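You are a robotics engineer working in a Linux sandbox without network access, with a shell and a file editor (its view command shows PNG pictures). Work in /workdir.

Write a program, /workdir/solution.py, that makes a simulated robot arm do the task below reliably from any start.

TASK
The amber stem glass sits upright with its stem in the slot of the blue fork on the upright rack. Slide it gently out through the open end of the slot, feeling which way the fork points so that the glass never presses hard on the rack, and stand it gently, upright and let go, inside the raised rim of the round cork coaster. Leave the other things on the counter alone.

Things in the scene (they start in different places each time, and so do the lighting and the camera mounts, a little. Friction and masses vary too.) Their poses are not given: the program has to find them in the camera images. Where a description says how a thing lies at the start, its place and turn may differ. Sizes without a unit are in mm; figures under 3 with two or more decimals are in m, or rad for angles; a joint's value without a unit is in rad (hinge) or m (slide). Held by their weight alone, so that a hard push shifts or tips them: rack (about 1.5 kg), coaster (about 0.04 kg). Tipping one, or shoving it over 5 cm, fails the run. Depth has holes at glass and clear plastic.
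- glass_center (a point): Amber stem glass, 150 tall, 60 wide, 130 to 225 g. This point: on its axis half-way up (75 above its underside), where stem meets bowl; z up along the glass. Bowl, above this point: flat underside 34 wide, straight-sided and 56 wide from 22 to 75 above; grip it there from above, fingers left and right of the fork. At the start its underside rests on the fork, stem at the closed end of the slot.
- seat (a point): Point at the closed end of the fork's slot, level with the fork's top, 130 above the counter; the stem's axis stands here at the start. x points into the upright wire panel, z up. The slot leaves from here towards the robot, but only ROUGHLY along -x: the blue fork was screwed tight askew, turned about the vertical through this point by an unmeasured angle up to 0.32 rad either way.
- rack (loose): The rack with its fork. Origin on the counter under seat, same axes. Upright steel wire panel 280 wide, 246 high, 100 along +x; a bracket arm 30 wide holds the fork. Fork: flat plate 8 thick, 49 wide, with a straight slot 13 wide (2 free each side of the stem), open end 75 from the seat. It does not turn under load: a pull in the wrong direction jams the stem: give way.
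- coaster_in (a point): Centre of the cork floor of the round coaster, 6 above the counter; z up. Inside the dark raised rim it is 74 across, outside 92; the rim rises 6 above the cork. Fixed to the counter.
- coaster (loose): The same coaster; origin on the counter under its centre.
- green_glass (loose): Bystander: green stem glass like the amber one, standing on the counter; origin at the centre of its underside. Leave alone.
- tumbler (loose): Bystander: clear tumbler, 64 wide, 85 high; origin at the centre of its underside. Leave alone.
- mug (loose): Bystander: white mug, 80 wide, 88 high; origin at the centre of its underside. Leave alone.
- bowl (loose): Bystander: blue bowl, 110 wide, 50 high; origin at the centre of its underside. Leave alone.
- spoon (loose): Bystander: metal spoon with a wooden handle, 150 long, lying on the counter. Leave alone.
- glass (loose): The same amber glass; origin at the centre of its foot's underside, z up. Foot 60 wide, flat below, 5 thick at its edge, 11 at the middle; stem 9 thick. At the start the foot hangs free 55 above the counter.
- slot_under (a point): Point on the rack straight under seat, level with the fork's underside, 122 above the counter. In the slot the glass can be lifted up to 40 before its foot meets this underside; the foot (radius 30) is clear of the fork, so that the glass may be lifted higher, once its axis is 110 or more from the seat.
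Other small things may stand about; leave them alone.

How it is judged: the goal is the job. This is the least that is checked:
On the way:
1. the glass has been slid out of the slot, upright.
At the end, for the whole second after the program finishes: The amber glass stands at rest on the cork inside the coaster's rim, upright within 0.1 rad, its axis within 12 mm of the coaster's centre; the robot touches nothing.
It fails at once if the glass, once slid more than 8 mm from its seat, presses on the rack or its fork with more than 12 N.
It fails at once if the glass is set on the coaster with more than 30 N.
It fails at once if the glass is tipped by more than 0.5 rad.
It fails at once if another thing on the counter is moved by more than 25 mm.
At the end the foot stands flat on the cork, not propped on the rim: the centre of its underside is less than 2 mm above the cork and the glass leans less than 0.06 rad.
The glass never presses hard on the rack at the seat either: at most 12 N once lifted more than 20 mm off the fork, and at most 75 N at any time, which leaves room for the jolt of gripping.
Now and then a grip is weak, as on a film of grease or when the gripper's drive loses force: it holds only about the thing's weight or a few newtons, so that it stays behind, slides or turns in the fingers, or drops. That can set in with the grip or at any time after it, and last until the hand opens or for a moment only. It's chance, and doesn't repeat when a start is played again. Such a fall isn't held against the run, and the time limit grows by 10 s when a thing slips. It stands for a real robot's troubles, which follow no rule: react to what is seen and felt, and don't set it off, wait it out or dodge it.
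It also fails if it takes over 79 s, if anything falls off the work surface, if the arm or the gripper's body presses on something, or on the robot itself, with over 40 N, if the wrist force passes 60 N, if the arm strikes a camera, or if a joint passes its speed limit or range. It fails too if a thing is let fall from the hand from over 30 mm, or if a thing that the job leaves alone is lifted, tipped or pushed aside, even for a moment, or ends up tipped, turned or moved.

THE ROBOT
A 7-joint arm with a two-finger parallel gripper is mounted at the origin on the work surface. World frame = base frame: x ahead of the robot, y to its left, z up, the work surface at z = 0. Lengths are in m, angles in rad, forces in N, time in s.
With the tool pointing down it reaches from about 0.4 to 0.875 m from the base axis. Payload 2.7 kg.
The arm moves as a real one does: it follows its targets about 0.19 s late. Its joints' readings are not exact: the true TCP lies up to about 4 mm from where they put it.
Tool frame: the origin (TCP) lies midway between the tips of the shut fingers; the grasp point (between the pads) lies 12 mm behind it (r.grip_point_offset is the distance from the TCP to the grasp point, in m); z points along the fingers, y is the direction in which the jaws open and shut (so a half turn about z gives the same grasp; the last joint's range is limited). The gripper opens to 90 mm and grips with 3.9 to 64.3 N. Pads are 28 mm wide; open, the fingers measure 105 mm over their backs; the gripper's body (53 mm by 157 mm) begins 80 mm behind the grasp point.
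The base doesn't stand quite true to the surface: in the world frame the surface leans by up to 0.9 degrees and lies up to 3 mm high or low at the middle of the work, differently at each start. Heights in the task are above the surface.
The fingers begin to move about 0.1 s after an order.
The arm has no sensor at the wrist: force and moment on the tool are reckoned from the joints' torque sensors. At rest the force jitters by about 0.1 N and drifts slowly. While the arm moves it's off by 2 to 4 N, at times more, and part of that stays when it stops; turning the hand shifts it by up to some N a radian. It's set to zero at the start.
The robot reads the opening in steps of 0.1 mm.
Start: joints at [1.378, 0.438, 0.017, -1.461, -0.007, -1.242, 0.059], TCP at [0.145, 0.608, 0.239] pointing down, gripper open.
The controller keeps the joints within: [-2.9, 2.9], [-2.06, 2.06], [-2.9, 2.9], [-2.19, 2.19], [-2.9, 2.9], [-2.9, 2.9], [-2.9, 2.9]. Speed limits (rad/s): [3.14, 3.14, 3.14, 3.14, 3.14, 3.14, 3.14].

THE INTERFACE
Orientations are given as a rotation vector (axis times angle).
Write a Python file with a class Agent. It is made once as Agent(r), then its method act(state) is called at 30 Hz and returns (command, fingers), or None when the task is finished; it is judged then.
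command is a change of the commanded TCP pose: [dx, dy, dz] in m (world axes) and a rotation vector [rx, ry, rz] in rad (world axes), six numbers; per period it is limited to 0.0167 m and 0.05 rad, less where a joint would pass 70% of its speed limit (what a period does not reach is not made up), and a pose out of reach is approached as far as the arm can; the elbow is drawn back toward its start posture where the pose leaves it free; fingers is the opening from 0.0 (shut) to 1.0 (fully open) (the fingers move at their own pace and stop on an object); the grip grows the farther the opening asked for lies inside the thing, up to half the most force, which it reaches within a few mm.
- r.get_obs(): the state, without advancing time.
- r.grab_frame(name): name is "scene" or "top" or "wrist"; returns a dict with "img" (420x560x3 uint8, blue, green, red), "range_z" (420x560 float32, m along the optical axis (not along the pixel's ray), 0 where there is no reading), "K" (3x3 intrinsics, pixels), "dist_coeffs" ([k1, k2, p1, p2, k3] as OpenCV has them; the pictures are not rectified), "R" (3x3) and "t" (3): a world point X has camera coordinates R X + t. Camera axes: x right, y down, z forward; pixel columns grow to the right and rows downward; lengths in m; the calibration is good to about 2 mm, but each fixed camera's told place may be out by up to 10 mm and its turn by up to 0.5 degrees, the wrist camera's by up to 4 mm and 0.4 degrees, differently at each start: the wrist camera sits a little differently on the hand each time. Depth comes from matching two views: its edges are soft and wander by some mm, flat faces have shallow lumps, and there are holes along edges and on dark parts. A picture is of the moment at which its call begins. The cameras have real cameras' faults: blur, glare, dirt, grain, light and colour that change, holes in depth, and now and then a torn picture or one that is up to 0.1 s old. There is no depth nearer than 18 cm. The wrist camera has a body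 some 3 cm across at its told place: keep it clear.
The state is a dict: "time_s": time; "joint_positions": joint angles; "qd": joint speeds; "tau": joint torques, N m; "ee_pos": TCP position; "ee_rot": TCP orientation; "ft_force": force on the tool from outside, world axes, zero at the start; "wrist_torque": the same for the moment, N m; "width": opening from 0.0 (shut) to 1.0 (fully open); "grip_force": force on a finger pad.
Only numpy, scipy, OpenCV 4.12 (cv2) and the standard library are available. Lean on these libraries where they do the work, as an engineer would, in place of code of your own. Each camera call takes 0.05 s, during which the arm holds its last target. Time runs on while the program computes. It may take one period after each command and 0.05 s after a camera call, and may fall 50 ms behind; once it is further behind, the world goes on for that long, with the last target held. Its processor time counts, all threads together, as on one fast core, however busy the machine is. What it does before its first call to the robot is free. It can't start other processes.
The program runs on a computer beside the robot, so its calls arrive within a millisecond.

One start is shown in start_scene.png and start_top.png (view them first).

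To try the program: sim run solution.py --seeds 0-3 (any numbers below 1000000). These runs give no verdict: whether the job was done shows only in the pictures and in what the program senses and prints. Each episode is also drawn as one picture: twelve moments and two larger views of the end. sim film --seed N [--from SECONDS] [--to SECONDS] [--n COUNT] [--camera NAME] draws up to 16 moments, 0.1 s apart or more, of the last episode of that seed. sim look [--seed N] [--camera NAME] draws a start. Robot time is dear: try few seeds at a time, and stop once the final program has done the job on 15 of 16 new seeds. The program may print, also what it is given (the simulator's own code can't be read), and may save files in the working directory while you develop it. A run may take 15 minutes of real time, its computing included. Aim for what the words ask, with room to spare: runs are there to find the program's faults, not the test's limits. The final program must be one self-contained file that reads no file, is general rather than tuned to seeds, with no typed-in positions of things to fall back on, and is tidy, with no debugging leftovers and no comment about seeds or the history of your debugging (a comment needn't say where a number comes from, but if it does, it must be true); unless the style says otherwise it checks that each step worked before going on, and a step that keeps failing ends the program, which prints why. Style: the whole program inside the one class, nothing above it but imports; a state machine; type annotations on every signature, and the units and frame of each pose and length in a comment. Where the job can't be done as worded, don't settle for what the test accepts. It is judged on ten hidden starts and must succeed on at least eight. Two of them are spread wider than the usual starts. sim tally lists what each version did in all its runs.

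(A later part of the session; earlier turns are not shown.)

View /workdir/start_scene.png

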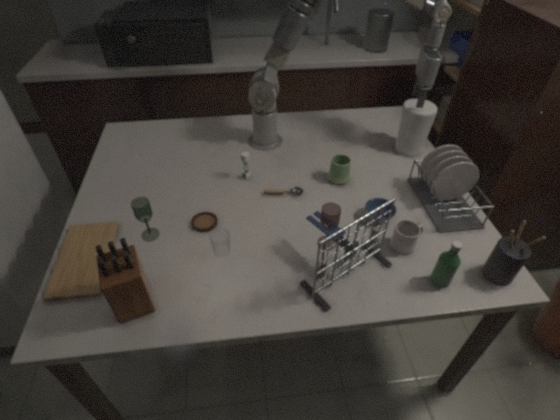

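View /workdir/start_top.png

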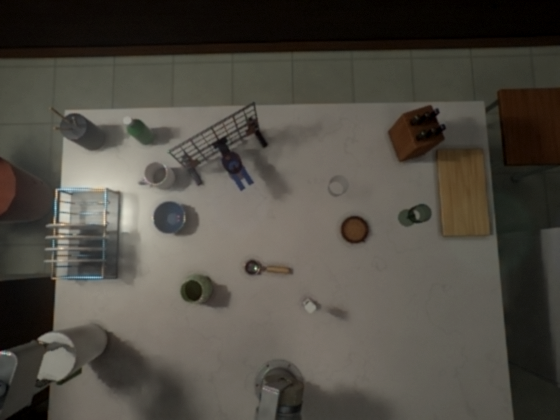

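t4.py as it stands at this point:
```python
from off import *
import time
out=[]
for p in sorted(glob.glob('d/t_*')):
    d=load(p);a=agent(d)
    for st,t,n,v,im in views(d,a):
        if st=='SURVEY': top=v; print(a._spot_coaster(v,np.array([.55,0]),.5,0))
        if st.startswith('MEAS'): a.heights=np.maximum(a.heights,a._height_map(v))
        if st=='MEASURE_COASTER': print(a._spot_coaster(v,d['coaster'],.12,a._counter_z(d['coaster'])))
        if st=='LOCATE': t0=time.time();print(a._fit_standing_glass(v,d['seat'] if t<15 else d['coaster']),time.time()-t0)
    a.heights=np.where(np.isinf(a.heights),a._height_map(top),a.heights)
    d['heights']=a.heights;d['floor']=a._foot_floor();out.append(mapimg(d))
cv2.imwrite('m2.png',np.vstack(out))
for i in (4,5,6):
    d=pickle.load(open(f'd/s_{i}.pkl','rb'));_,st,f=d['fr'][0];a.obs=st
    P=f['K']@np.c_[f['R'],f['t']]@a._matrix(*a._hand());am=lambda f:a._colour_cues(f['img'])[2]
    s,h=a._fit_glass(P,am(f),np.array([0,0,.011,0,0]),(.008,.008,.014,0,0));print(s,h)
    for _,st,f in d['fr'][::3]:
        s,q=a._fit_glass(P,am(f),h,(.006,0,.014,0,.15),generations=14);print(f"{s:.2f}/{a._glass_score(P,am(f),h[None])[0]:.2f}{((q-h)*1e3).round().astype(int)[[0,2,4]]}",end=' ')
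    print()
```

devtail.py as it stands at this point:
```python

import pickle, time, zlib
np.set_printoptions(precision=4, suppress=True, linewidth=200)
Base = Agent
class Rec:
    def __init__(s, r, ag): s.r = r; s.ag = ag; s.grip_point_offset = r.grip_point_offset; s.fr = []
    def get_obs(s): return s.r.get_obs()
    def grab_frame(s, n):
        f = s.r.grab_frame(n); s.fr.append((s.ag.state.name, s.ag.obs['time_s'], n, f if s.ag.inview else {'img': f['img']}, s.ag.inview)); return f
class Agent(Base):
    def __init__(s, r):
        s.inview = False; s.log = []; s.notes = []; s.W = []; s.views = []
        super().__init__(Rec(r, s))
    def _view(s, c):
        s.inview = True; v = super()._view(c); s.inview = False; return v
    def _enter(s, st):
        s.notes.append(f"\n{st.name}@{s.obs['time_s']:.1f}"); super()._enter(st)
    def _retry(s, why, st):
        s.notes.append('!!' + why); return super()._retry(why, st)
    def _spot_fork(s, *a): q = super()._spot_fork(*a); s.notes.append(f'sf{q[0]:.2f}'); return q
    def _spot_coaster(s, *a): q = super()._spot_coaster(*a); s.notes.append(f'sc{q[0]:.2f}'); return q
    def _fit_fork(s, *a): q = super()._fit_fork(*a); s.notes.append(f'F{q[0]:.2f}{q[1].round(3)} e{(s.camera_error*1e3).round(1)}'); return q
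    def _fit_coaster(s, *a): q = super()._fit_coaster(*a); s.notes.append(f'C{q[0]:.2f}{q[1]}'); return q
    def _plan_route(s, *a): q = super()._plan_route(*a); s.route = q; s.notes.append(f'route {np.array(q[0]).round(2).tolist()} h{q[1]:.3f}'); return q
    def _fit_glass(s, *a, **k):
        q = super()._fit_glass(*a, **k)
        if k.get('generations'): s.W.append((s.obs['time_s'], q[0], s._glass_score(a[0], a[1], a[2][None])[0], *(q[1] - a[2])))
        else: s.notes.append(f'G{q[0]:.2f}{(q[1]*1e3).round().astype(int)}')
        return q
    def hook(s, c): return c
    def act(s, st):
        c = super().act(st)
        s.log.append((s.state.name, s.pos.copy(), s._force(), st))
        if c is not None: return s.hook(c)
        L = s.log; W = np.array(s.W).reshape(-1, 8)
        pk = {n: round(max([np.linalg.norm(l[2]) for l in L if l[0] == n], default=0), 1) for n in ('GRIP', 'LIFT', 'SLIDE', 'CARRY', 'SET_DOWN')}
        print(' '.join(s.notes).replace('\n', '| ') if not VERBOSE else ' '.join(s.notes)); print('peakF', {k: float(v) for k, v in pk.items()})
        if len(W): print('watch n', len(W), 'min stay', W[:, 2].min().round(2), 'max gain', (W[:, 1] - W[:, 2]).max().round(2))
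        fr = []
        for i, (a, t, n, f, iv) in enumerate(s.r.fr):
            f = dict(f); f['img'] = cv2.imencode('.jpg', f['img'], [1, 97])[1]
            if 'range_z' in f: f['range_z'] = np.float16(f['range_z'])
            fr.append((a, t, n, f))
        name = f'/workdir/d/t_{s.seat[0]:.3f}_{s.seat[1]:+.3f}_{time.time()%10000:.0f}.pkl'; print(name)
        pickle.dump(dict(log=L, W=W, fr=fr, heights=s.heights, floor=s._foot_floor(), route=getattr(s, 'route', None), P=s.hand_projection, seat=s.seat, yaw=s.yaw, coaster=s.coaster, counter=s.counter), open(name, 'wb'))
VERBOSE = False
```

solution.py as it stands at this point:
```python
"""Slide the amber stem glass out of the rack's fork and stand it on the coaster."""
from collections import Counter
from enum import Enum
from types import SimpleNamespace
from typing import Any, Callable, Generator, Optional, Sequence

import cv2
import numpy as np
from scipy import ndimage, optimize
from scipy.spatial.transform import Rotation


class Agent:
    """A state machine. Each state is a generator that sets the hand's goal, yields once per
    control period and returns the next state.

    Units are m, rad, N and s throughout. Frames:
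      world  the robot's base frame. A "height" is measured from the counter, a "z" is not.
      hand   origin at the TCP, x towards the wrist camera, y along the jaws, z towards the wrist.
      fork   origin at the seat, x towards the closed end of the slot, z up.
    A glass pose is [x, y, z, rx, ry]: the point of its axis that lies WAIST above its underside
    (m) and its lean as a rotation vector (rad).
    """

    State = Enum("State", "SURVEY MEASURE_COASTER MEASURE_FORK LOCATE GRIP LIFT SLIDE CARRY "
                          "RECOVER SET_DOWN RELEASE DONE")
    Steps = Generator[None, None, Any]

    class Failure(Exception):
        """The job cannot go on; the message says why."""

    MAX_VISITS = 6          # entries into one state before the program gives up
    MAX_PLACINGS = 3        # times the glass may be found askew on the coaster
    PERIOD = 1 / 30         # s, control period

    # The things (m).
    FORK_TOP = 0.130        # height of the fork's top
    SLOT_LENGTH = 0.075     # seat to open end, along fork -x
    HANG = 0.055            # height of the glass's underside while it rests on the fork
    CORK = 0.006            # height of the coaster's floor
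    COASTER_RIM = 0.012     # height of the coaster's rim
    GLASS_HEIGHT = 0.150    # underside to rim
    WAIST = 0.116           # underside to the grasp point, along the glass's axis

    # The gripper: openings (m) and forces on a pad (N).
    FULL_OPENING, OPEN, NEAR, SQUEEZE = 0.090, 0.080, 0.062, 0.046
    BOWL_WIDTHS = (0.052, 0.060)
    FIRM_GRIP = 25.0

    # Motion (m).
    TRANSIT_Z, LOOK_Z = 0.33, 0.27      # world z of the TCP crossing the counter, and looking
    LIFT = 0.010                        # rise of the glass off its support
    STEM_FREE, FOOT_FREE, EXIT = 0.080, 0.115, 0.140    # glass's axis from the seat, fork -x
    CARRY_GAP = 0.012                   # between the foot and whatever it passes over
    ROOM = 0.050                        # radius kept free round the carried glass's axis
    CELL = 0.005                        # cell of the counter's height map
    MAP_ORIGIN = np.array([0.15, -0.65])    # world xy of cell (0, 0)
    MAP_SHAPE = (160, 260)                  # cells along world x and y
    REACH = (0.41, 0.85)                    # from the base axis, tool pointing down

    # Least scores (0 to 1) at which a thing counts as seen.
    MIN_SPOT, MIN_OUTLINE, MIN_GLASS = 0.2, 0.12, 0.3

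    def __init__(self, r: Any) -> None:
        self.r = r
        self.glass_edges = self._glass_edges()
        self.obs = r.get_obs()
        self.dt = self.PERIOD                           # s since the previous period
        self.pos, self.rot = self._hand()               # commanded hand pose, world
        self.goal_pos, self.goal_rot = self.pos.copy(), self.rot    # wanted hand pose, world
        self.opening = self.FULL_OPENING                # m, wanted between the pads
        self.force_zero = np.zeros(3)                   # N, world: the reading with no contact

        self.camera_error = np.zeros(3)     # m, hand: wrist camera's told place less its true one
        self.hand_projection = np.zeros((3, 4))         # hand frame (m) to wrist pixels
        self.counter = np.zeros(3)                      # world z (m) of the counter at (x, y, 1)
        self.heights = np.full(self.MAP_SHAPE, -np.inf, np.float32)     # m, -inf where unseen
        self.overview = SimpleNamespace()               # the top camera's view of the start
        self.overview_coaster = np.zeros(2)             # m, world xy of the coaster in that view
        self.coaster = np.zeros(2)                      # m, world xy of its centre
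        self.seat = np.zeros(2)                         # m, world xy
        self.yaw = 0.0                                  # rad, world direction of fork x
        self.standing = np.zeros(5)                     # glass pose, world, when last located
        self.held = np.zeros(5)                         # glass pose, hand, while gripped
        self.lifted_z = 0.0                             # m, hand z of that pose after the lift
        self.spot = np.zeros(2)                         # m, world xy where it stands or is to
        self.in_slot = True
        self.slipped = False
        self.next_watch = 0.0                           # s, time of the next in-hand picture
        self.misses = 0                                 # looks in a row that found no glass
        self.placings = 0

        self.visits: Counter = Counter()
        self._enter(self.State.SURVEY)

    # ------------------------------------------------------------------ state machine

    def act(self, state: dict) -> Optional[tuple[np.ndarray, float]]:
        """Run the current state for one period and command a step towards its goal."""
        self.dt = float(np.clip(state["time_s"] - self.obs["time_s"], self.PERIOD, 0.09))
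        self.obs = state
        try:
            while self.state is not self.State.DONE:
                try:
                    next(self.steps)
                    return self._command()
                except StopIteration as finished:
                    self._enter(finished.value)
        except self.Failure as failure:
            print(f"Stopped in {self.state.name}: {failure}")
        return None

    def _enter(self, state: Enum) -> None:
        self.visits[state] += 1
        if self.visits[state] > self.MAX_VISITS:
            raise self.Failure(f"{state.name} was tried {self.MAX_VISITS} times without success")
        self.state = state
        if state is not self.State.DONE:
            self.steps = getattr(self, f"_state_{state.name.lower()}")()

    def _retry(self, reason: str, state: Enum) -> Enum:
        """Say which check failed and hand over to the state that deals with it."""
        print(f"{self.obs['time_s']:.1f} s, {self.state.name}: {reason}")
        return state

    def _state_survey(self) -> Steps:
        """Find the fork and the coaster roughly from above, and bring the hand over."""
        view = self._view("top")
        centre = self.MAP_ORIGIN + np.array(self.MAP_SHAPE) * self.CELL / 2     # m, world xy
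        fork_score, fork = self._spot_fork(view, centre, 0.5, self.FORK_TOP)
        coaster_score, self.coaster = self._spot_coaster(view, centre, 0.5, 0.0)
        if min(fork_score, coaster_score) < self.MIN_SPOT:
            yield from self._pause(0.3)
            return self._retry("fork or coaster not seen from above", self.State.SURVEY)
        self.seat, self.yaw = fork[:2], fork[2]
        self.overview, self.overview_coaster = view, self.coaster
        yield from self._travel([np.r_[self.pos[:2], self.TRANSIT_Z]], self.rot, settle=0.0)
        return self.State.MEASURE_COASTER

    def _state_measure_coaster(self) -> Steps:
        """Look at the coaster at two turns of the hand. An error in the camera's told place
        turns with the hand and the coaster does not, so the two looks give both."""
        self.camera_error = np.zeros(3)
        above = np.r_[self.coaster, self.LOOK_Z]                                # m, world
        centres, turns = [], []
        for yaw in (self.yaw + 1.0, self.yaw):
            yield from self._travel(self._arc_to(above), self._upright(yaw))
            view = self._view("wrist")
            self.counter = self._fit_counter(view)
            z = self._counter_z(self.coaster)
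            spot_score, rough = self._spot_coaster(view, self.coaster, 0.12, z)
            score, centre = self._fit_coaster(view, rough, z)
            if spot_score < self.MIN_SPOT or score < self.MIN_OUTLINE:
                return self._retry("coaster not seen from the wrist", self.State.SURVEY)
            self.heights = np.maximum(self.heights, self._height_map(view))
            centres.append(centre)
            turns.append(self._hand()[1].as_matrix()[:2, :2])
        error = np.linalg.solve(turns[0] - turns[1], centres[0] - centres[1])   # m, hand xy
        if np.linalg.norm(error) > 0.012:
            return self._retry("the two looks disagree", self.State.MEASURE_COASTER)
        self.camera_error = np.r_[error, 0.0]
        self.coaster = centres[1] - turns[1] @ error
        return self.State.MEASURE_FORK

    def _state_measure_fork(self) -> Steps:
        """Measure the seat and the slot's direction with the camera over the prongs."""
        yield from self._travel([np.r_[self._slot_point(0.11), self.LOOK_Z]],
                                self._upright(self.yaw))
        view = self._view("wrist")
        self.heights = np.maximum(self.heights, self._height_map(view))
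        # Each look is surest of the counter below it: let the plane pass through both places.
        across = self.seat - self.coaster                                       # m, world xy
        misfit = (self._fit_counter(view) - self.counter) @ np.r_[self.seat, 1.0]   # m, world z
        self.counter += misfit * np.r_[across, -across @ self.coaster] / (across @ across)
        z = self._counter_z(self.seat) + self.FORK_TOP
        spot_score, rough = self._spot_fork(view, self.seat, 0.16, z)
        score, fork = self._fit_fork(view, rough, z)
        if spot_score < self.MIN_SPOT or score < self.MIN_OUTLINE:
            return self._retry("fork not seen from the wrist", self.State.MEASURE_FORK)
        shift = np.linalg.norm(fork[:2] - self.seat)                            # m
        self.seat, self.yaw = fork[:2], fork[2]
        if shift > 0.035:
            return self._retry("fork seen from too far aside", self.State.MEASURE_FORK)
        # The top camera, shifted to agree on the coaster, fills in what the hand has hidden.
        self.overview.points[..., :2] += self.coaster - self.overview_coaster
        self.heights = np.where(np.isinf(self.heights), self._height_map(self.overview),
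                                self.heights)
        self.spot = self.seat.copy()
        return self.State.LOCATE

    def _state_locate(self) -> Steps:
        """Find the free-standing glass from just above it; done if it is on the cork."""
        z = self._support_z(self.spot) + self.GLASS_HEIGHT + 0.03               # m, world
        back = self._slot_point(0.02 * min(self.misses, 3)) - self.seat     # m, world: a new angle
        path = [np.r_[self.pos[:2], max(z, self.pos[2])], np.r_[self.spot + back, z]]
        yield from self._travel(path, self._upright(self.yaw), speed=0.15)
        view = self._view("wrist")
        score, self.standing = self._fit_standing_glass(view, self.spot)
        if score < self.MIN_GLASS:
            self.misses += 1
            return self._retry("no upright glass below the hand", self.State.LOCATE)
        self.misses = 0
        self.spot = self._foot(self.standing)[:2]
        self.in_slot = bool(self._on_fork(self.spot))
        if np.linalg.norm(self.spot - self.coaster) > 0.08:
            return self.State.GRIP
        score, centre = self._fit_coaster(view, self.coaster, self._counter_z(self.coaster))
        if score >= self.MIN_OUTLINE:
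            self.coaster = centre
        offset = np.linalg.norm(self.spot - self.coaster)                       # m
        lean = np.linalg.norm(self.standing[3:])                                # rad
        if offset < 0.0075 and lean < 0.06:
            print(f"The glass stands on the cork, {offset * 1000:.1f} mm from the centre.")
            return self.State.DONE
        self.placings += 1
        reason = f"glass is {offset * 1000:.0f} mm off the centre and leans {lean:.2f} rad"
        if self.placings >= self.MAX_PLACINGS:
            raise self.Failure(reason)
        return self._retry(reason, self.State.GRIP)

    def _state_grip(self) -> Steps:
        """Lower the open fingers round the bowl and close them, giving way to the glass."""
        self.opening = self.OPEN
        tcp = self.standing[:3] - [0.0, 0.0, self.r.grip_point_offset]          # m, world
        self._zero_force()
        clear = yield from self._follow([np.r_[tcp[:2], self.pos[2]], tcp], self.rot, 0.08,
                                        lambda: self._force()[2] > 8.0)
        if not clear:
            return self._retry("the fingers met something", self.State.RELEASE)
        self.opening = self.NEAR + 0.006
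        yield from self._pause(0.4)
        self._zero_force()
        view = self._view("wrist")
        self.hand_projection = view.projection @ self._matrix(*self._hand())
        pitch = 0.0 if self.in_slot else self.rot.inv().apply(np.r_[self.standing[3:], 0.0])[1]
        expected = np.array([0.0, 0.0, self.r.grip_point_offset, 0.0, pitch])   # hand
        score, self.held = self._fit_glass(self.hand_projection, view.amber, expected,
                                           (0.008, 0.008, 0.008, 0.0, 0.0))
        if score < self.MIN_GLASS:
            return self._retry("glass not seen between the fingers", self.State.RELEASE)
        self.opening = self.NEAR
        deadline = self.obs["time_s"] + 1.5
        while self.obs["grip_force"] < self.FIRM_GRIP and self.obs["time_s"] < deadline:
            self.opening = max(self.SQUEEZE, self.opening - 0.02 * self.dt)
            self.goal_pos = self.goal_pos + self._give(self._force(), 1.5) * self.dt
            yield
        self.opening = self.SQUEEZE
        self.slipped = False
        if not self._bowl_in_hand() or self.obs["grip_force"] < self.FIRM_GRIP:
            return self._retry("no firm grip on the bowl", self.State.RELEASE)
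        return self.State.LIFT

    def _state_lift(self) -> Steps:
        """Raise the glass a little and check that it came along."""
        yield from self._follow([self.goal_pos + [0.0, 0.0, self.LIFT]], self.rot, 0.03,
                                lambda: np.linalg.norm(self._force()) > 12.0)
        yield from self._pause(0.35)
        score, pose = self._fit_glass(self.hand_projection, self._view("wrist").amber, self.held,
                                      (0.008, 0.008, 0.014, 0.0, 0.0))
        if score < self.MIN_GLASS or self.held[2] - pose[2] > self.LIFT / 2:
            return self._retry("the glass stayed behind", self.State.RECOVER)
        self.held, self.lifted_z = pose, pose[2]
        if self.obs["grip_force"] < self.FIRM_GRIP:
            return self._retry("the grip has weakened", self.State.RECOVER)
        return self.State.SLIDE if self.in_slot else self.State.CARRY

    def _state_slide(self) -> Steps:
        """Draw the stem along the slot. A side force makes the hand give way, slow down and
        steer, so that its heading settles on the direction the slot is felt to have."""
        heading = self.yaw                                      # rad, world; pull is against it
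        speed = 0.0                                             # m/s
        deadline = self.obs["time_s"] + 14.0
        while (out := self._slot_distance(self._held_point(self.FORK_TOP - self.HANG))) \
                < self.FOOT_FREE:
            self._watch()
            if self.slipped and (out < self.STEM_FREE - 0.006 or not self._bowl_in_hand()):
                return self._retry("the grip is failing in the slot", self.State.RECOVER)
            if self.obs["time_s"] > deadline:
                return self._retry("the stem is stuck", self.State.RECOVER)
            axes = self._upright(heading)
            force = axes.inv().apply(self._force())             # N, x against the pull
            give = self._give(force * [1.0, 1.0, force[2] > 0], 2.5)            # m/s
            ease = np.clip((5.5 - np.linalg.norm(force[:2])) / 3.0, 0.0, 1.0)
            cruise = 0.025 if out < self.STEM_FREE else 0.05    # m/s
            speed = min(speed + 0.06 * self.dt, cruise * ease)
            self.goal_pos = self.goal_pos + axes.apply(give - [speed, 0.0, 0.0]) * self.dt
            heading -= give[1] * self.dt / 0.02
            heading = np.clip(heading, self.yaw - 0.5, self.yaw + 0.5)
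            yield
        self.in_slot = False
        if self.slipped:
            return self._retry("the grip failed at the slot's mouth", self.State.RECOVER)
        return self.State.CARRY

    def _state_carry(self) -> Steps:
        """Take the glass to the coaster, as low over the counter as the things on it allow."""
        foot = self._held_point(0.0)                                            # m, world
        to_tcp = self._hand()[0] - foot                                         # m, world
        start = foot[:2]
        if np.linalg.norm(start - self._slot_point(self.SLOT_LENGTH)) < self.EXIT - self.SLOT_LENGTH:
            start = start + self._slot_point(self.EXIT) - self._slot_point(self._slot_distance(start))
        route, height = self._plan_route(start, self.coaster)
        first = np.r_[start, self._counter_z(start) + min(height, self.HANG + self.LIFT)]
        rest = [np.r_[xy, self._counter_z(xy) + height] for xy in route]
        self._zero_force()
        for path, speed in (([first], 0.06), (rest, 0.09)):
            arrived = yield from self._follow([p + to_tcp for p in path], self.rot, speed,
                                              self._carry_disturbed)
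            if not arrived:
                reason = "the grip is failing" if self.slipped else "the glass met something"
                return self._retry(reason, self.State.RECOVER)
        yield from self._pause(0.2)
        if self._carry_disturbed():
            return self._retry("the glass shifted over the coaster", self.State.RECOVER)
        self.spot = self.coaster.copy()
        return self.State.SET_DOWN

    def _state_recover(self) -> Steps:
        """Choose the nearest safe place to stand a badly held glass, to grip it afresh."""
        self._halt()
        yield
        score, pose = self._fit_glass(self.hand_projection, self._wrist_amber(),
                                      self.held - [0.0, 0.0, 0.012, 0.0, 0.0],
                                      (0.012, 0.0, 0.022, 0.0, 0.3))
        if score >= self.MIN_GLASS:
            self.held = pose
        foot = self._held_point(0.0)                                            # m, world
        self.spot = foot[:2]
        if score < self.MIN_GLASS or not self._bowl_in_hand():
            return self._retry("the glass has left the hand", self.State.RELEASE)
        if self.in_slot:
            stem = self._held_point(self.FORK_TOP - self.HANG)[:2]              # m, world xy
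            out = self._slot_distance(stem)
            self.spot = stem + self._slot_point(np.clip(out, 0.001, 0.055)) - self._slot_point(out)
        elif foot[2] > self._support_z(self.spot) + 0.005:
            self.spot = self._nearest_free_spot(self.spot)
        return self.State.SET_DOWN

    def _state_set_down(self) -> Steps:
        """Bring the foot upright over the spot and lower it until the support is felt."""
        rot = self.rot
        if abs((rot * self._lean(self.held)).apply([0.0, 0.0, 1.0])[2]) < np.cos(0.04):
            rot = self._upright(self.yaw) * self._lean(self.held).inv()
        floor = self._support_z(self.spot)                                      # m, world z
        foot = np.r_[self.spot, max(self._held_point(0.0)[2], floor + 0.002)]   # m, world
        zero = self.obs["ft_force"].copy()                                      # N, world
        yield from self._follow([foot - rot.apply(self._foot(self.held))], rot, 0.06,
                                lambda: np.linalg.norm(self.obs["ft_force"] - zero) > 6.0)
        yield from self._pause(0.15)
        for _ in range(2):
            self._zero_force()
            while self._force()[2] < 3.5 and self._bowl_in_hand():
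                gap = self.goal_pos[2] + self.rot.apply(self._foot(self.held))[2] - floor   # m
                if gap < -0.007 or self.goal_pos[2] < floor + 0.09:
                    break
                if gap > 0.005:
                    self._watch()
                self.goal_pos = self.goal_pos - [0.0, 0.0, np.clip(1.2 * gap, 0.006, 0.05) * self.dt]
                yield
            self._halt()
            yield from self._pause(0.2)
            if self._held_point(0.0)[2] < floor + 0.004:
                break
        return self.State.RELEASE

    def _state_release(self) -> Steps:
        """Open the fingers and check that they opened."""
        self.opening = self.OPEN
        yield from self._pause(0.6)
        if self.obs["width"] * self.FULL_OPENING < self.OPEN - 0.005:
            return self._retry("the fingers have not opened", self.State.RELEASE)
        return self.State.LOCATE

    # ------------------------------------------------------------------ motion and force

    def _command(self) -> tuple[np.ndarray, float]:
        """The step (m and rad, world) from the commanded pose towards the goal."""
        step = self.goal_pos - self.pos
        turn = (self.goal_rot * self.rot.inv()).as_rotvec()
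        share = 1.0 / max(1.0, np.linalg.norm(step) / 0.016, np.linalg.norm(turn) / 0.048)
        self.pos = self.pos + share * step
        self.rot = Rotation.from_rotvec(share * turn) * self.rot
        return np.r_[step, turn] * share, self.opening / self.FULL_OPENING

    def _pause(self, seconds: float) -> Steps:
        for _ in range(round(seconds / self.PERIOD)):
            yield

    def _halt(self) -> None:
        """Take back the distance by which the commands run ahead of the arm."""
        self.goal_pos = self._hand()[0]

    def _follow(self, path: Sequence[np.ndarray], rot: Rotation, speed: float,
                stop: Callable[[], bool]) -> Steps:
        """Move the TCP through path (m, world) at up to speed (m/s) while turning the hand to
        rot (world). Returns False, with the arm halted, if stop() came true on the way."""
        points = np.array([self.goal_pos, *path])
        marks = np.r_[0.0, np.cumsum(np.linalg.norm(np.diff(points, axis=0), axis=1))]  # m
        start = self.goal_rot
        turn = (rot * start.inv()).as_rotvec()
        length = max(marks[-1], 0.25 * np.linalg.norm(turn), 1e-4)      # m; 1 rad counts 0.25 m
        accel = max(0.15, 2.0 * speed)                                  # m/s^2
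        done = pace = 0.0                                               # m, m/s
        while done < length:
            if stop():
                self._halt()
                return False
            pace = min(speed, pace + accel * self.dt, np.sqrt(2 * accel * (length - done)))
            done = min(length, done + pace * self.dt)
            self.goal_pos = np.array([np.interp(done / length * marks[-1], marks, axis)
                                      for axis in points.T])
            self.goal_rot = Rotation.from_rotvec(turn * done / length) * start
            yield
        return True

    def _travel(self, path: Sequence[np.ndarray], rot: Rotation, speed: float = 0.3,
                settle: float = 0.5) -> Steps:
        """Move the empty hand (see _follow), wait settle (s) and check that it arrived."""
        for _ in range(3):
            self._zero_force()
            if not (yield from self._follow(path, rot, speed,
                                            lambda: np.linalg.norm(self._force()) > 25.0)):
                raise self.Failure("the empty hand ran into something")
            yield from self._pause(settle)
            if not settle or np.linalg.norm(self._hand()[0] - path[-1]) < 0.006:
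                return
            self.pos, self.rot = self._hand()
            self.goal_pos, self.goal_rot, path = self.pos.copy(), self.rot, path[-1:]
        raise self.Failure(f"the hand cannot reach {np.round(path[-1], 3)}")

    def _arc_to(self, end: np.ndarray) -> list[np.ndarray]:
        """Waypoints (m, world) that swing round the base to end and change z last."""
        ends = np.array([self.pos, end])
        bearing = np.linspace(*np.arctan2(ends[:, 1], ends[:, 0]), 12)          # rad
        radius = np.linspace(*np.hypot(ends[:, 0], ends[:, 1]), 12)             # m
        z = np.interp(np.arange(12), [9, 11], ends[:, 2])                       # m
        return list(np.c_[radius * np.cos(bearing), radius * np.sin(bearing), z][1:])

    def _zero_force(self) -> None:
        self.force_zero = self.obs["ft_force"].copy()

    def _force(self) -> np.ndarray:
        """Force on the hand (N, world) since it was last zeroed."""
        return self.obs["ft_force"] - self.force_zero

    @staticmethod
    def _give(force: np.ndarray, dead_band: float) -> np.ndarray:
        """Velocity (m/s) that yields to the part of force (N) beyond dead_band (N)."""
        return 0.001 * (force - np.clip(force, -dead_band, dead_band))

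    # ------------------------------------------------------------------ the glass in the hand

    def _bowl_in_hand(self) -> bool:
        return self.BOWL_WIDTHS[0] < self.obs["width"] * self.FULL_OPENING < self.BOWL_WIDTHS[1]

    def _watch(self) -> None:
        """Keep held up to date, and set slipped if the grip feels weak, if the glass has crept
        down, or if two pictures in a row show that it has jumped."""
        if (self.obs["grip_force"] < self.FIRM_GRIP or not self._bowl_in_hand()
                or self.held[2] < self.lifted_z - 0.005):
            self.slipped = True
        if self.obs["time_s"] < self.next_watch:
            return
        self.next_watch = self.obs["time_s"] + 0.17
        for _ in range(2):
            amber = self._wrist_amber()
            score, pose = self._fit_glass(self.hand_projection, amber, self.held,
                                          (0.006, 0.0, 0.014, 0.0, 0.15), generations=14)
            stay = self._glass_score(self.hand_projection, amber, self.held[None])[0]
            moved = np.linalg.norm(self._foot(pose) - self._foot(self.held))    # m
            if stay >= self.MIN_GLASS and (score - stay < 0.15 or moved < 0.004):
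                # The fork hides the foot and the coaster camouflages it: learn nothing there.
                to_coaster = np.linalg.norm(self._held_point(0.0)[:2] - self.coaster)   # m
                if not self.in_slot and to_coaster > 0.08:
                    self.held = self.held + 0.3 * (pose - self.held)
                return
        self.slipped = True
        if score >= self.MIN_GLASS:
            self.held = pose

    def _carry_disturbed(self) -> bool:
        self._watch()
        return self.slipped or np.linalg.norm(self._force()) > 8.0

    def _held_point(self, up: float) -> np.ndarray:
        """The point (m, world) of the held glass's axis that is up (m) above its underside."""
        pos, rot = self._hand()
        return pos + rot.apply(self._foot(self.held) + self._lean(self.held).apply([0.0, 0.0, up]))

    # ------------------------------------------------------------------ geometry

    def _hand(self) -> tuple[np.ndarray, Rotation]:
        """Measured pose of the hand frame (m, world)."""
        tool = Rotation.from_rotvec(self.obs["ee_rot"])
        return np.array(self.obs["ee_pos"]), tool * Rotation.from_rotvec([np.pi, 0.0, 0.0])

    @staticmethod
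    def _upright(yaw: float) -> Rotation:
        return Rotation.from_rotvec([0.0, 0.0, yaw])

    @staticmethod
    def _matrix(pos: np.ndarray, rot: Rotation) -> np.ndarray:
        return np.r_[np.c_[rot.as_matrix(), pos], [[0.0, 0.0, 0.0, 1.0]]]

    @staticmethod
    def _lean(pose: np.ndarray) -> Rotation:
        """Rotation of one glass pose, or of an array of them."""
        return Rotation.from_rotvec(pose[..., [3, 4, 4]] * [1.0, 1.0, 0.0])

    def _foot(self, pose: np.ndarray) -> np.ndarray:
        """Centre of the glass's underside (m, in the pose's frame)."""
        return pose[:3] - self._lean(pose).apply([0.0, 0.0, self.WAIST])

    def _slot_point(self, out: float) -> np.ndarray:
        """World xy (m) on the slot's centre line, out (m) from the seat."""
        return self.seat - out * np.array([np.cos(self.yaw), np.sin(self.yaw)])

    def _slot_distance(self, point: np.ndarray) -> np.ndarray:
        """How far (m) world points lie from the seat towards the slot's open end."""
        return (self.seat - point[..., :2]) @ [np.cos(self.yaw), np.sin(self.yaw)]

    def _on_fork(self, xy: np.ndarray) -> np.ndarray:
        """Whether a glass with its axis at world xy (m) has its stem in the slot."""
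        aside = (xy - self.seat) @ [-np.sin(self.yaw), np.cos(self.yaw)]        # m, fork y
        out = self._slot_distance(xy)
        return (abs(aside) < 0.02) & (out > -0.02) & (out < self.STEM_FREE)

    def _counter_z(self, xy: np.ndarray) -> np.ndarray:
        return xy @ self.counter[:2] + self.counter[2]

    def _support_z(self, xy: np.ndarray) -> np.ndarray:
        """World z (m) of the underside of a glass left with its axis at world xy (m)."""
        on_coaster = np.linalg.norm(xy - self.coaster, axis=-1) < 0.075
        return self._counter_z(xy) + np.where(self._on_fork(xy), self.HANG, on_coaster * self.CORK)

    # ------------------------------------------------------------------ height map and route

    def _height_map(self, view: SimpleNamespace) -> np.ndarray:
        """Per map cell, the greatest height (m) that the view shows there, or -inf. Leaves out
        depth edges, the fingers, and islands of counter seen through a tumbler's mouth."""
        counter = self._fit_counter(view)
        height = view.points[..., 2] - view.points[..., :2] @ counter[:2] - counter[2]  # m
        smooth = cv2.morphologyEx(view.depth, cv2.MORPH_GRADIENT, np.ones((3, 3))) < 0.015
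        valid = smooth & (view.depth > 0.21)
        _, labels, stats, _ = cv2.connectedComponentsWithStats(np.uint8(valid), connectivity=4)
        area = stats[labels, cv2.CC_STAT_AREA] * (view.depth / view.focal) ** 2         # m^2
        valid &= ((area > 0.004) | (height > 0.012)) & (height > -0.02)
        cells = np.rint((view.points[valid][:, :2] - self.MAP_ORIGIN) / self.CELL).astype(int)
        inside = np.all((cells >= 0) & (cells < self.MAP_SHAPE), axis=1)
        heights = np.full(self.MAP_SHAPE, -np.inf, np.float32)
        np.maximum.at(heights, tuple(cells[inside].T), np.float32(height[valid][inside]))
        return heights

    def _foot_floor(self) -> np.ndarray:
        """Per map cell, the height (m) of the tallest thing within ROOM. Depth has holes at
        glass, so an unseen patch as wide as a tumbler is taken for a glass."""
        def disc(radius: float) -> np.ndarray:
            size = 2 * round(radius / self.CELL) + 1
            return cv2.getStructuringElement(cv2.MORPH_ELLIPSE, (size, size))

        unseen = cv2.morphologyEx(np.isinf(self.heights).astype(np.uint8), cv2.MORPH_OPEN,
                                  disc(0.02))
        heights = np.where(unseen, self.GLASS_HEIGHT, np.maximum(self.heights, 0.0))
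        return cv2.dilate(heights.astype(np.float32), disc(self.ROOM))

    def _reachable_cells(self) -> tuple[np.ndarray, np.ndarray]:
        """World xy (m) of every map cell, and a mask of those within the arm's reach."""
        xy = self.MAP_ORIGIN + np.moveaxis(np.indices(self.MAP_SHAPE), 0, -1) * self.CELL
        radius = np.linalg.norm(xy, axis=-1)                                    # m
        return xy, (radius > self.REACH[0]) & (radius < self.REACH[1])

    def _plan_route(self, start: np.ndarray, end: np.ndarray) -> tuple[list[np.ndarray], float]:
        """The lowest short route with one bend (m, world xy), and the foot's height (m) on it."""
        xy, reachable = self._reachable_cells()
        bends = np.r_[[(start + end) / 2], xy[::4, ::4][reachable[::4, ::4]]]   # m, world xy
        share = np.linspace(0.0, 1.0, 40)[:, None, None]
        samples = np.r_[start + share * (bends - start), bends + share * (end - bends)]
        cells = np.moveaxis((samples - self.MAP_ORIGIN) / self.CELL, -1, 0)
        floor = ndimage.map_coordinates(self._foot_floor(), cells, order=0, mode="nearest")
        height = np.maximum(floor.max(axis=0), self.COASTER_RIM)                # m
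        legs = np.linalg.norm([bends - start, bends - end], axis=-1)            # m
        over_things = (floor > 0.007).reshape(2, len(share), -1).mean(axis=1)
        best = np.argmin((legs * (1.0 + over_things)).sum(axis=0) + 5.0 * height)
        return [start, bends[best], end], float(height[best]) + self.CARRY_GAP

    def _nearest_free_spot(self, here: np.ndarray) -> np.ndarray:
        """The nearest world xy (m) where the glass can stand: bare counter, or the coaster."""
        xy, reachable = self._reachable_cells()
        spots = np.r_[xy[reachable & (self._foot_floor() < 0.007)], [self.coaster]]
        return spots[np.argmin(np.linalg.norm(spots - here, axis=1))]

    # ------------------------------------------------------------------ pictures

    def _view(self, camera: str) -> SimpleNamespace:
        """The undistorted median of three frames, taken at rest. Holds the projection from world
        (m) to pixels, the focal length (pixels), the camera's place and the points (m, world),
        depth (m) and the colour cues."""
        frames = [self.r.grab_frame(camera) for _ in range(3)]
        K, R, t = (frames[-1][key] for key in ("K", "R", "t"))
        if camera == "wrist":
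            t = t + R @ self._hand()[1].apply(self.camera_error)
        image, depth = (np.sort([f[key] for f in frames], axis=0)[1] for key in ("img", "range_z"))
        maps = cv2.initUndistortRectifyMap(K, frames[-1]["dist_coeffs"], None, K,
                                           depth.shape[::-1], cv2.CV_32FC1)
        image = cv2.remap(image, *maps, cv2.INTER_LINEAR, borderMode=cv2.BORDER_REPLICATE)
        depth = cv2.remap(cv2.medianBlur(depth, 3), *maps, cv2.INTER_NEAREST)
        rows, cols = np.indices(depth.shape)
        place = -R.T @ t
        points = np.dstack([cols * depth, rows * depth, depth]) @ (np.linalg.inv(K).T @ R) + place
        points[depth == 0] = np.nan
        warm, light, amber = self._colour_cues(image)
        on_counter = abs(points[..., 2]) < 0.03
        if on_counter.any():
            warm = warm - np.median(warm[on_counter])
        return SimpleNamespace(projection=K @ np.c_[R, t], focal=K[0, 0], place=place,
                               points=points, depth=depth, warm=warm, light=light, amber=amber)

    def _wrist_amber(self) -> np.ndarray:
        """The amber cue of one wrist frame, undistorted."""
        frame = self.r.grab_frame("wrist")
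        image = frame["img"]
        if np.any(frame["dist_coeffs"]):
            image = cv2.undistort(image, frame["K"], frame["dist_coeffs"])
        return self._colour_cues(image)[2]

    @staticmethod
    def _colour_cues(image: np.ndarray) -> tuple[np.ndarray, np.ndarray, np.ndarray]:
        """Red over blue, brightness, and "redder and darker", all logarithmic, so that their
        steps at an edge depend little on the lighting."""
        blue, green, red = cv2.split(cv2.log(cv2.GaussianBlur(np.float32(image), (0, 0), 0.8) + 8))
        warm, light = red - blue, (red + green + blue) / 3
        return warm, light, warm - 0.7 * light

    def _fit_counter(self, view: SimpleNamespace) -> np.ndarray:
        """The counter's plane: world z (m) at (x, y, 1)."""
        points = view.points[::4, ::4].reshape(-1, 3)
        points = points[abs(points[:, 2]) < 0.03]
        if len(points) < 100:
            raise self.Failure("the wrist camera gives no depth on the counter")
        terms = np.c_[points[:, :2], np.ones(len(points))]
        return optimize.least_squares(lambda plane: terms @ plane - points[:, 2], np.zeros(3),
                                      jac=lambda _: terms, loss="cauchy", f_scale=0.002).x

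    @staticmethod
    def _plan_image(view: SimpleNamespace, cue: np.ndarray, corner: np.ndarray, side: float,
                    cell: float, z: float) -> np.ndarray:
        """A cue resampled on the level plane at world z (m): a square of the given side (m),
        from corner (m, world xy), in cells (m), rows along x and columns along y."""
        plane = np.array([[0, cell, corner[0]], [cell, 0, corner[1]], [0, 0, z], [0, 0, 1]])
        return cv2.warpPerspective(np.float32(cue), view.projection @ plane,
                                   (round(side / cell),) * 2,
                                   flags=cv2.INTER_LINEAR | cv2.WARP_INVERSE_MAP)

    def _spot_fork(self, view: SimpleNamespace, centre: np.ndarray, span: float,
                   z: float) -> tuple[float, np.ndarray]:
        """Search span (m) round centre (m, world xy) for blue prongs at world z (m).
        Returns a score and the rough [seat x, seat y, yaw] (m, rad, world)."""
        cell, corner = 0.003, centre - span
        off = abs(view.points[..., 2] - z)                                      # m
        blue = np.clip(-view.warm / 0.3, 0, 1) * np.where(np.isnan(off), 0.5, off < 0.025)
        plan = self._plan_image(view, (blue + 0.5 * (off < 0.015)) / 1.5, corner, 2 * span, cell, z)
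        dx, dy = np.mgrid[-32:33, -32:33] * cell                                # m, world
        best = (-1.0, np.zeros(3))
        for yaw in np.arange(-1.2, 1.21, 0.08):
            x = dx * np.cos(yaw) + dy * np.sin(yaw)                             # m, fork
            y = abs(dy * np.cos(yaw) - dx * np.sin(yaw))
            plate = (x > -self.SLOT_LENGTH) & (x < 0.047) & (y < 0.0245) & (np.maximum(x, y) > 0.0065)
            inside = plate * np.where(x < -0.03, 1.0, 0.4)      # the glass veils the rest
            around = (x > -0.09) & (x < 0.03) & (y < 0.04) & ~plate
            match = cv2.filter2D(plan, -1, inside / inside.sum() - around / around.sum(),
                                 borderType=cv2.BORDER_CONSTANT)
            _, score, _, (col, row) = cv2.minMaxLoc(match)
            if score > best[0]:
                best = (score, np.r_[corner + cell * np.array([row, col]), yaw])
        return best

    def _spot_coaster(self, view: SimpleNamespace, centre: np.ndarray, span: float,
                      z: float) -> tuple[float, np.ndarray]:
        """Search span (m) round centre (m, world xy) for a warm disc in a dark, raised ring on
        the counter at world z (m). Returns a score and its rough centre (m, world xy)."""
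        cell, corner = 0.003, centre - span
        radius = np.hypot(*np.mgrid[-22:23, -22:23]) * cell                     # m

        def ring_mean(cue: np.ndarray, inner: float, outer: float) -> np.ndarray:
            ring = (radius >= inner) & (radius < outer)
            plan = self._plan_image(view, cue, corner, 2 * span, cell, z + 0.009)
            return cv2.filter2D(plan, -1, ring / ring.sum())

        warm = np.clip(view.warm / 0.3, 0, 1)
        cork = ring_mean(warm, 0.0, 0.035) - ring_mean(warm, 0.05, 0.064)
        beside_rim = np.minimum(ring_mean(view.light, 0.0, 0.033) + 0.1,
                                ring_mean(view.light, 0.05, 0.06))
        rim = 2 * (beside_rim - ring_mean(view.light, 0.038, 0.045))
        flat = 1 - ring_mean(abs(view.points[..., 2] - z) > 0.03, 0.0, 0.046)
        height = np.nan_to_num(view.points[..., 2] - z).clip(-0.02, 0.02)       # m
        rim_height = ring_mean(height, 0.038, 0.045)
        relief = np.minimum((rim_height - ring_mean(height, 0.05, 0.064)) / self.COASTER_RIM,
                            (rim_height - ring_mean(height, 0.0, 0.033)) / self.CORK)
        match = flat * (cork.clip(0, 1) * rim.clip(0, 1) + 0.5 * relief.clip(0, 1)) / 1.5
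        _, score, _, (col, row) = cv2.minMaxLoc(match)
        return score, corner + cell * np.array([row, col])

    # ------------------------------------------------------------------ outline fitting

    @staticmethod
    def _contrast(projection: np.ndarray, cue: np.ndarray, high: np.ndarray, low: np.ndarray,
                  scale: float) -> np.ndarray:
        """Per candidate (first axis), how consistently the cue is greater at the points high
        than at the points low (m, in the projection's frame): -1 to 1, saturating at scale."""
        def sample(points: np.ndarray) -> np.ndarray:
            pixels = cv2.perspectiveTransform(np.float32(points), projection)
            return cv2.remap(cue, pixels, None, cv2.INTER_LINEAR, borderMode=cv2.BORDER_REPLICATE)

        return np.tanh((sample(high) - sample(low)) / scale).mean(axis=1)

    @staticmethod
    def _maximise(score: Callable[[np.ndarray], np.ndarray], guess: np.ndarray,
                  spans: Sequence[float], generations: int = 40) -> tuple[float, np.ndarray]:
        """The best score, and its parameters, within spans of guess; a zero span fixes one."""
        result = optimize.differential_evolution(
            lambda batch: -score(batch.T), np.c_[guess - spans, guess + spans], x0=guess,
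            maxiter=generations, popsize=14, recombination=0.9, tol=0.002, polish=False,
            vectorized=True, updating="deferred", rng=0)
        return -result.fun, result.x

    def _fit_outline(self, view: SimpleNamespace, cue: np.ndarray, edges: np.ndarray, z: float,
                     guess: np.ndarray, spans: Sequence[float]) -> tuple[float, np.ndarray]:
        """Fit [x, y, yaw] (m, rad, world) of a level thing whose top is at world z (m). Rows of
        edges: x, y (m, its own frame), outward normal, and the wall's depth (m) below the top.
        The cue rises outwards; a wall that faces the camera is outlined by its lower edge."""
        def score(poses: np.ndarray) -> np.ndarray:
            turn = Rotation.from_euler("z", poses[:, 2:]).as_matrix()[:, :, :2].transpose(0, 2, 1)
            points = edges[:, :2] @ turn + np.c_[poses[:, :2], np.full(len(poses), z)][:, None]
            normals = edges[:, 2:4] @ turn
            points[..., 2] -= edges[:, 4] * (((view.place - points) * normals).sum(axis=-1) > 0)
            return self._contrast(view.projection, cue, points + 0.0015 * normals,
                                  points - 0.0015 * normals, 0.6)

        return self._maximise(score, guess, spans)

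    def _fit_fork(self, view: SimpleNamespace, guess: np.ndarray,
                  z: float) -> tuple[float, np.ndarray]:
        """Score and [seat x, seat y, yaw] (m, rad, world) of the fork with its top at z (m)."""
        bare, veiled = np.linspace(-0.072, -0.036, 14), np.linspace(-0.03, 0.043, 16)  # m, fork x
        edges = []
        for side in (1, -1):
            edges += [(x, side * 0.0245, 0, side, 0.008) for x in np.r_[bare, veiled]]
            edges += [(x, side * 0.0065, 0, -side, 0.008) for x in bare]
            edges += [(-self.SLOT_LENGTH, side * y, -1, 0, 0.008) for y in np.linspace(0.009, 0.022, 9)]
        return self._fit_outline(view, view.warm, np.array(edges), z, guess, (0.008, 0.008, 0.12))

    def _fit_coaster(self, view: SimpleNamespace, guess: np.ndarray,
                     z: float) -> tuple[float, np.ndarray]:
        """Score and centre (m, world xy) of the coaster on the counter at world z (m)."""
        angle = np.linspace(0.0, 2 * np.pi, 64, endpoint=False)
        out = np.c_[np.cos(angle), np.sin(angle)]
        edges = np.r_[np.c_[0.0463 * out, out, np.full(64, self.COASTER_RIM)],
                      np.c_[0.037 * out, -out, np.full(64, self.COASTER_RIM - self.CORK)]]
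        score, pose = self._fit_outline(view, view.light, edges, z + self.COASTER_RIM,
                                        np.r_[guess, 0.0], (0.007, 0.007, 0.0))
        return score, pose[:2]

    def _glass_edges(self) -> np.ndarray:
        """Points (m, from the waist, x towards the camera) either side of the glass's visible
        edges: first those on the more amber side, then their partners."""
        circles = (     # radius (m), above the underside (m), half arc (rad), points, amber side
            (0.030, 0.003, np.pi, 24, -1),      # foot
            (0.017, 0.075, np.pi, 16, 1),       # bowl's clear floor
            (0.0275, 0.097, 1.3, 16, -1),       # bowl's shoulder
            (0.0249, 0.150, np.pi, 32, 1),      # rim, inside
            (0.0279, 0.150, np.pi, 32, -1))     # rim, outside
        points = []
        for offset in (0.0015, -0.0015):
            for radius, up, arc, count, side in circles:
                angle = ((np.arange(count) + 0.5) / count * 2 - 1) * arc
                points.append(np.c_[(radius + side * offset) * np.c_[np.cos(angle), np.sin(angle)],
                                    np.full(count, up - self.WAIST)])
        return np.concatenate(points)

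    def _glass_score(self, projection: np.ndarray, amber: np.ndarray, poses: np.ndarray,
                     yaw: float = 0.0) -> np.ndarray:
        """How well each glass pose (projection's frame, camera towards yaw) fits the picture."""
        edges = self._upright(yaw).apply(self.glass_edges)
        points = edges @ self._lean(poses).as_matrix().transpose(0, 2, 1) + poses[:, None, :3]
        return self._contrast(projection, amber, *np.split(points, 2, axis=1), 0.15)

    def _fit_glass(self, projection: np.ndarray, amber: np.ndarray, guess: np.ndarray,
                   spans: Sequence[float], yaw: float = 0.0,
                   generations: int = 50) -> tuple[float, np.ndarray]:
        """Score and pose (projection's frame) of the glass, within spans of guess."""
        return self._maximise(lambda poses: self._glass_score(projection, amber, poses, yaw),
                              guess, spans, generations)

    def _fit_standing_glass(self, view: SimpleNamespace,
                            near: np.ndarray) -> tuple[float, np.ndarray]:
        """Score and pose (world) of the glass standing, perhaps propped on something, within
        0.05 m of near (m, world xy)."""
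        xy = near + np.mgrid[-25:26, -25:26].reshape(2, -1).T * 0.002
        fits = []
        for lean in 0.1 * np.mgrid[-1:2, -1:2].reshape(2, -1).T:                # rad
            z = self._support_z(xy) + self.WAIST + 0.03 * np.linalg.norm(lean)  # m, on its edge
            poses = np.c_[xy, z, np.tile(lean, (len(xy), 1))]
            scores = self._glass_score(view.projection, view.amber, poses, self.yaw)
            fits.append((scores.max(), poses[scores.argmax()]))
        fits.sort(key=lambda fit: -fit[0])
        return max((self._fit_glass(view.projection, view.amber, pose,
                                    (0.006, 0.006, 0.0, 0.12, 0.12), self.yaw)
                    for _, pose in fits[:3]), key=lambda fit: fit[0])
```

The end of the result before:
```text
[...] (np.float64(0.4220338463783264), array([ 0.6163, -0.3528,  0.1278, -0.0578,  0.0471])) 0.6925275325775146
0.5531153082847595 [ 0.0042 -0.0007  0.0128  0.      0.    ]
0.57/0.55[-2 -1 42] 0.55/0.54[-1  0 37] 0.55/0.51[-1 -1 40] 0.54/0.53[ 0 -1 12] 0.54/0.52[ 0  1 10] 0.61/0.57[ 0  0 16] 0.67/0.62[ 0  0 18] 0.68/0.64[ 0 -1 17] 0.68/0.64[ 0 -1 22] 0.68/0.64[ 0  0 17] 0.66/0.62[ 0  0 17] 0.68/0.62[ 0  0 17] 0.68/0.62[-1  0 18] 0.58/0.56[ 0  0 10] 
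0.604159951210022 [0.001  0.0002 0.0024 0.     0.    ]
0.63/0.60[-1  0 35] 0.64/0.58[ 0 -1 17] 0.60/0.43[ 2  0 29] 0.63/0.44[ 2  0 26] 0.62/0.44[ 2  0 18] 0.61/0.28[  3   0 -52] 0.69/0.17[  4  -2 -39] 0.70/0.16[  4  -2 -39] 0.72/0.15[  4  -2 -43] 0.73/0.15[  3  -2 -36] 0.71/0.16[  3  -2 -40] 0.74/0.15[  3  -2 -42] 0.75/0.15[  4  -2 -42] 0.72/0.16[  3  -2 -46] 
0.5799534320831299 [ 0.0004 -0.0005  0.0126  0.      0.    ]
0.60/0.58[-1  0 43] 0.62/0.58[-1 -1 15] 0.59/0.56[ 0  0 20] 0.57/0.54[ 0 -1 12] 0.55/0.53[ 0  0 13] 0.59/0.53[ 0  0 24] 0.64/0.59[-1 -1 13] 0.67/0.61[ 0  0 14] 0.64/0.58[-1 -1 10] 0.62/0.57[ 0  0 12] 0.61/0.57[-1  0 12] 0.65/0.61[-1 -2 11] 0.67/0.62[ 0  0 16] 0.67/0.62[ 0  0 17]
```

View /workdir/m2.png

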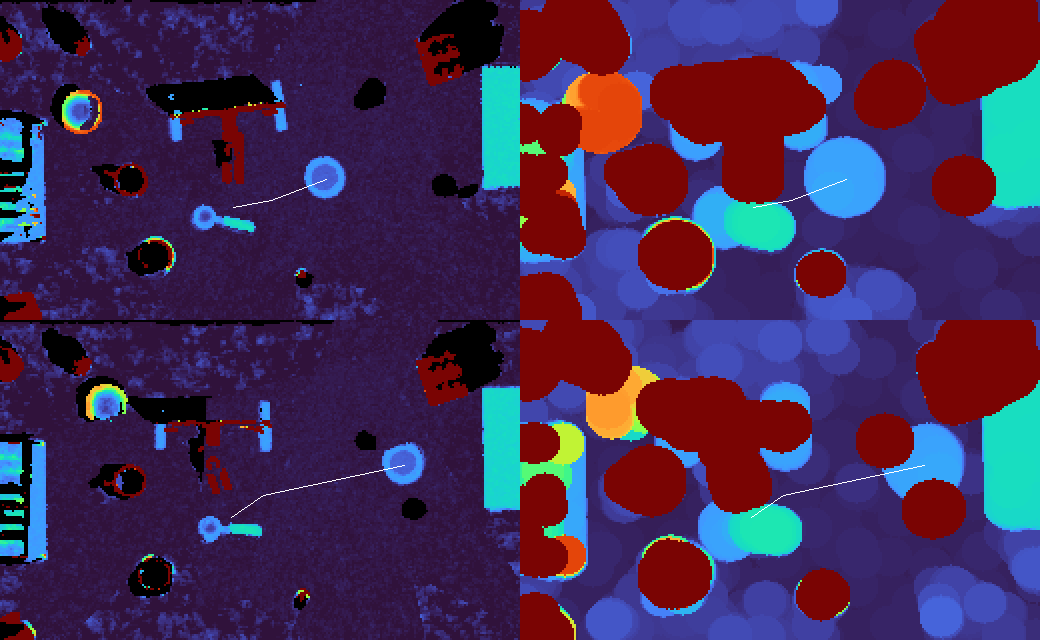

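```bash
cd /workdir; cat > e2.py <<'E'
exec(open('ed.py').read())
a=s.index("    @staticmethod\n    def _contrast");b=s.index("    @staticmethod\n    def _maximise")
s=s[:a]+'''    @staticmethod
    def _sample(projection: np.ndarray, cue: np.ndarray, points: np.ndarray) -> np.ndarray:
        """The cue at points (m, in the projection's frame; one row per candidate)."""
        pixels = cv2.perspectiveTransform(np.float32(points), projection)
        return cv2.remap(cue, pixels, None, cv2.INTER_LINEAR, borderMode=cv2.BORDER_REPLICATE)

'''+s[b:]
rep("""            return self._contrast(view.projection, cue, points + 0.0015 * normals,
                                  points - 0.0015 * normals, 0.6)
""","""            outer, inner = (self._sample(view.projection, cue, points + offset * normals)
                            for offset in (0.0015, -0.0015))
            return np.tanh((outer - inner) / 0.6).mean(axis=1)
""")
a=s.index("    def _glass_score")
s=s[:a]+'''    def _glass_points(self, poses: np.ndarray, yaw: float = 0.0) -> list[np.ndarray]:
        """For each glass pose, the amber-side edge points and their partners (m, in the poses'
        frame), with the camera lying towards yaw (rad)."""
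        edges = self._upright(yaw).apply(self.glass_edges)
        points = edges @ self._lean(poses).as_matrix().transpose(0, 2, 1) + poses[:, None, :3]
        return np.split(points, 2, axis=1)

    def _glass_score(self, projection: np.ndarray, amber: np.ndarray,
                     sides: Sequence[np.ndarray]) -> np.ndarray:
        """For each pose of _glass_points, how consistently its edges show: -1 to 1."""
        more, less = (self._sample(projection, amber, points) for points in sides)
        return np.tanh((more - less) / 0.15).mean(axis=1)

    def _held_score(self, amber: np.ndarray, poses: np.ndarray) -> np.ndarray:
        """How well each glass pose (hand) fits a wrist picture."""
        return self._glass_score(self.hand_projection, amber, self._glass_points(poses))

    def _fit_held_glass(self, amber: np.ndarray, guess: np.ndarray, spans: Sequence[float],
                        generations: int = 50) -> tuple[float, np.ndarray]:
        """Score and pose (hand) of the glass between the fingers, within spans of guess."""
        return self._maximise(lambda poses: self._held_score(amber, poses), guess, spans,
                              generations)

    def _fit_standing_glass(self, view: SimpleNamespace,
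                            near: np.ndarray) -> tuple[float, np.ndarray]:
        """Score and pose (world) of the glass standing, perhaps propped on something, within
        0.05 m of near (m, world xy). Where there is depth there is no glass."""
        solid = cv2.GaussianBlur(np.float32(view.depth > 0), (0, 0), 2.0)
        solid = np.clip(2 * solid - 1, 0, 1)

        def score(poses: np.ndarray) -> np.ndarray:
            sides = self._glass_points(poses, self.yaw)
            return (self._glass_score(view.projection, view.amber, sides)
                    - 0.5 * self._sample(view.projection, solid, sides[0]).mean(axis=1))

        xy = near + np.mgrid[-25:26, -25:26].reshape(2, -1).T * 0.002
        fits = []
        for lean in 0.1 * np.mgrid[-1:2, -1:2].reshape(2, -1).T:                # rad
            z = self._support_z(xy) + self.WAIST + 0.03 * np.linalg.norm(lean)  # m, on its edge
            poses = np.c_[xy, z, np.tile(lean, (len(xy), 1))]
            scores = score(poses)
            fits.append((scores.max(), poses[scores.argmax()]))
        fits.sort(key=lambda fit: -fit[0])
        return max((self._maximise(score, pose, (0.006, 0.006, 0.0, 0.12, 0.12))
                    for _, pose in fits[:3]), key=lambda fit: fit[0])
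'''
rep("""self._fit_glass(self.hand_projection, view.amber, expected,
                                           (0.008, 0.008, 0.008, 0.0, 0.0))""","""self._fit_held_glass(view.amber, expected,
                                                (0.008, 0.008, 0.008, 0.0, 0.0))""")
rep("""self._fit_glass(self.hand_projection, self._view("wrist").amber, self.held,
                                      (0.008""","""self._fit_held_glass(self._view("wrist").amber, self.held,
                                           (0.008""")
rep("""self._fit_glass(self.hand_projection, self._wrist_amber(),
                                      self.held - [0.0, 0.0, 0.012, 0.0, 0.0],
                                      (0.012""","""self._fit_held_glass(self._wrist_amber(),
                                           self.held - [0.0, 0.0, 0.012, 0.0, 0.0],
                                           (0.012""")
rep("""self._fit_glass(self.hand_projection, amber, self.held,
                                          (0.006, 0.0, 0.014, 0.0, 0.15), generations=14)
            stay = self._glass_score(self.hand_projection, amber, self.held[None])[0]""","""self._fit_held_glass(amber, self.held, (0.006, 0.0, 0.014, 0.0, 0.15),
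                                               generations=14)
            stay = self._held_score(amber, self.held[None])[0]""")
rep("disc(0.02))","disc(0.015))")
rep("""        floor = ndimage.map_coordinates(self._foot_floor(), cells, order=0, mode="nearest")
        height = np.maximum(floor.max(axis=0), self.COASTER_RIM)                # m
        legs = np.linalg.norm([bends - start, bends - end], axis=-1)            # m
        over_things = (floor > 0.007).reshape(2, len(share), -1).mean(axis=1)
        best = np.argmin((legs * (1.0 + over_things)).sum(axis=0) + 5.0 * height)
""","""        floor = self._foot_floor()
        clutter = cv2.GaussianBlur(np.clip((floor - 0.005) / 0.015, 0, 6), (0, 0), 0.015 / self.CELL)
        floor, clutter = (ndimage.map_coordinates(layer, cells, order=0, mode="nearest")
                          for layer in (floor, clutter))
        height = np.maximum(floor.max(axis=0), self.COASTER_RIM)                # m
        legs = np.linalg.norm([bends - start, bends - end], axis=-1)            # m
        effort = legs * (1.0 + clutter.reshape(2, len(share), -1).mean(axis=1))
        best = np.argmin(effort.sum(axis=0) + 5.0 * height)
""")
rep("The lowest short route with one bend (m, world xy), and the foot's height (m) on it.","A route with one bend (m, world xy) that is low, short and wide of clutter, and the\n        foot's height (m) on it.")
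open('solution.py','w').write(s)
s=open('devtail.py').read()
rep("""    def _fit_glass(s, *a, **k):
        q = super()._fit_glass(*a, **k)""","""    def _fit_standing_glass(s, *a): q = super()._fit_standing_glass(*a); s.notes.append(f'S{q[0]:.2f}{(q[1]*1e3).round().astype(int)}'); return q
    def _state_set_down(s):
        s.notes.append(f'held{(s.held*1e3).round(1)}'); n = yield from super()._state_set_down(); s.notes.append(f'gap{(s._held_point(0.)[2]-s._support_z(s.spot))*1e3:.1f}'); return n
    def _fit_held_glass(s, *a, **k):
        q = super()._fit_held_glass(*a, **k)""")
rep("s._glass_score(a[0], a[1], a[2][None])[0], *(q[1] - a[2])","s._held_score(a[0], a[1][None])[0], *(q[1] - a[1])")
open('devtail.py','w').write(s)
E
python3 e2.py; sed -i '/^for i in (4,5,6)/,$d' t4.py; python3 t4.py
```

```text
(0.7183635830879211, array([ 0.503, -0.164]))
(0.9423742294311523, array([ 0.5016, -0.1659]))
(0.9237791895866394, array([ 0.5016, -0.1659]))
(np.float64(0.6395466923713684), array([0.5704, 0.0661, 0.175 , 0.0317, 0.0122])) 0.8500237464904785
(np.float64(0.7414047718048096), array([ 0.5033, -0.1657,  0.1228,  0.0091,  0.0014])) 0.7051687240600586
(0.5750779509544373, array([ 0.584, -0.362]))
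(0.6152938008308411, array([ 0.5869, -0.3614]))
(0.459706574678421, array([ 0.5869, -0.3614]))
(np.float64(0.5335578322410583), array([0.5902, 0.1142, 0.1787, 0.0138, 0.0196])) 0.7048666477203369
(np.float64(0.40332329273223877), array([ 0.585 , -0.362 ,  0.131 ,  0.0366, -0.1019])) 0.791062593460083
(np.float64(0.42361101508140564), array([ 0.585 , -0.362 ,  0.131 ,  0.0383, -0.0941])) 0.6750774383544922
(np.float64(0.4069012701511383), array([ 0.5847, -0.362 ,  0.131 ,  0.038 , -0.1061])) 0.674807071685791
(np.float64(0.4239387512207031), array([ 0.5852, -0.3622,  0.131 ,  0.036 , -0.1039])) 0.7668905258178711
(np.float64(0.4076170027256012), array([ 0.5849, -0.362 ,  0.131 ,  0.0386, -0.1024])) 0.8326218128204346
```

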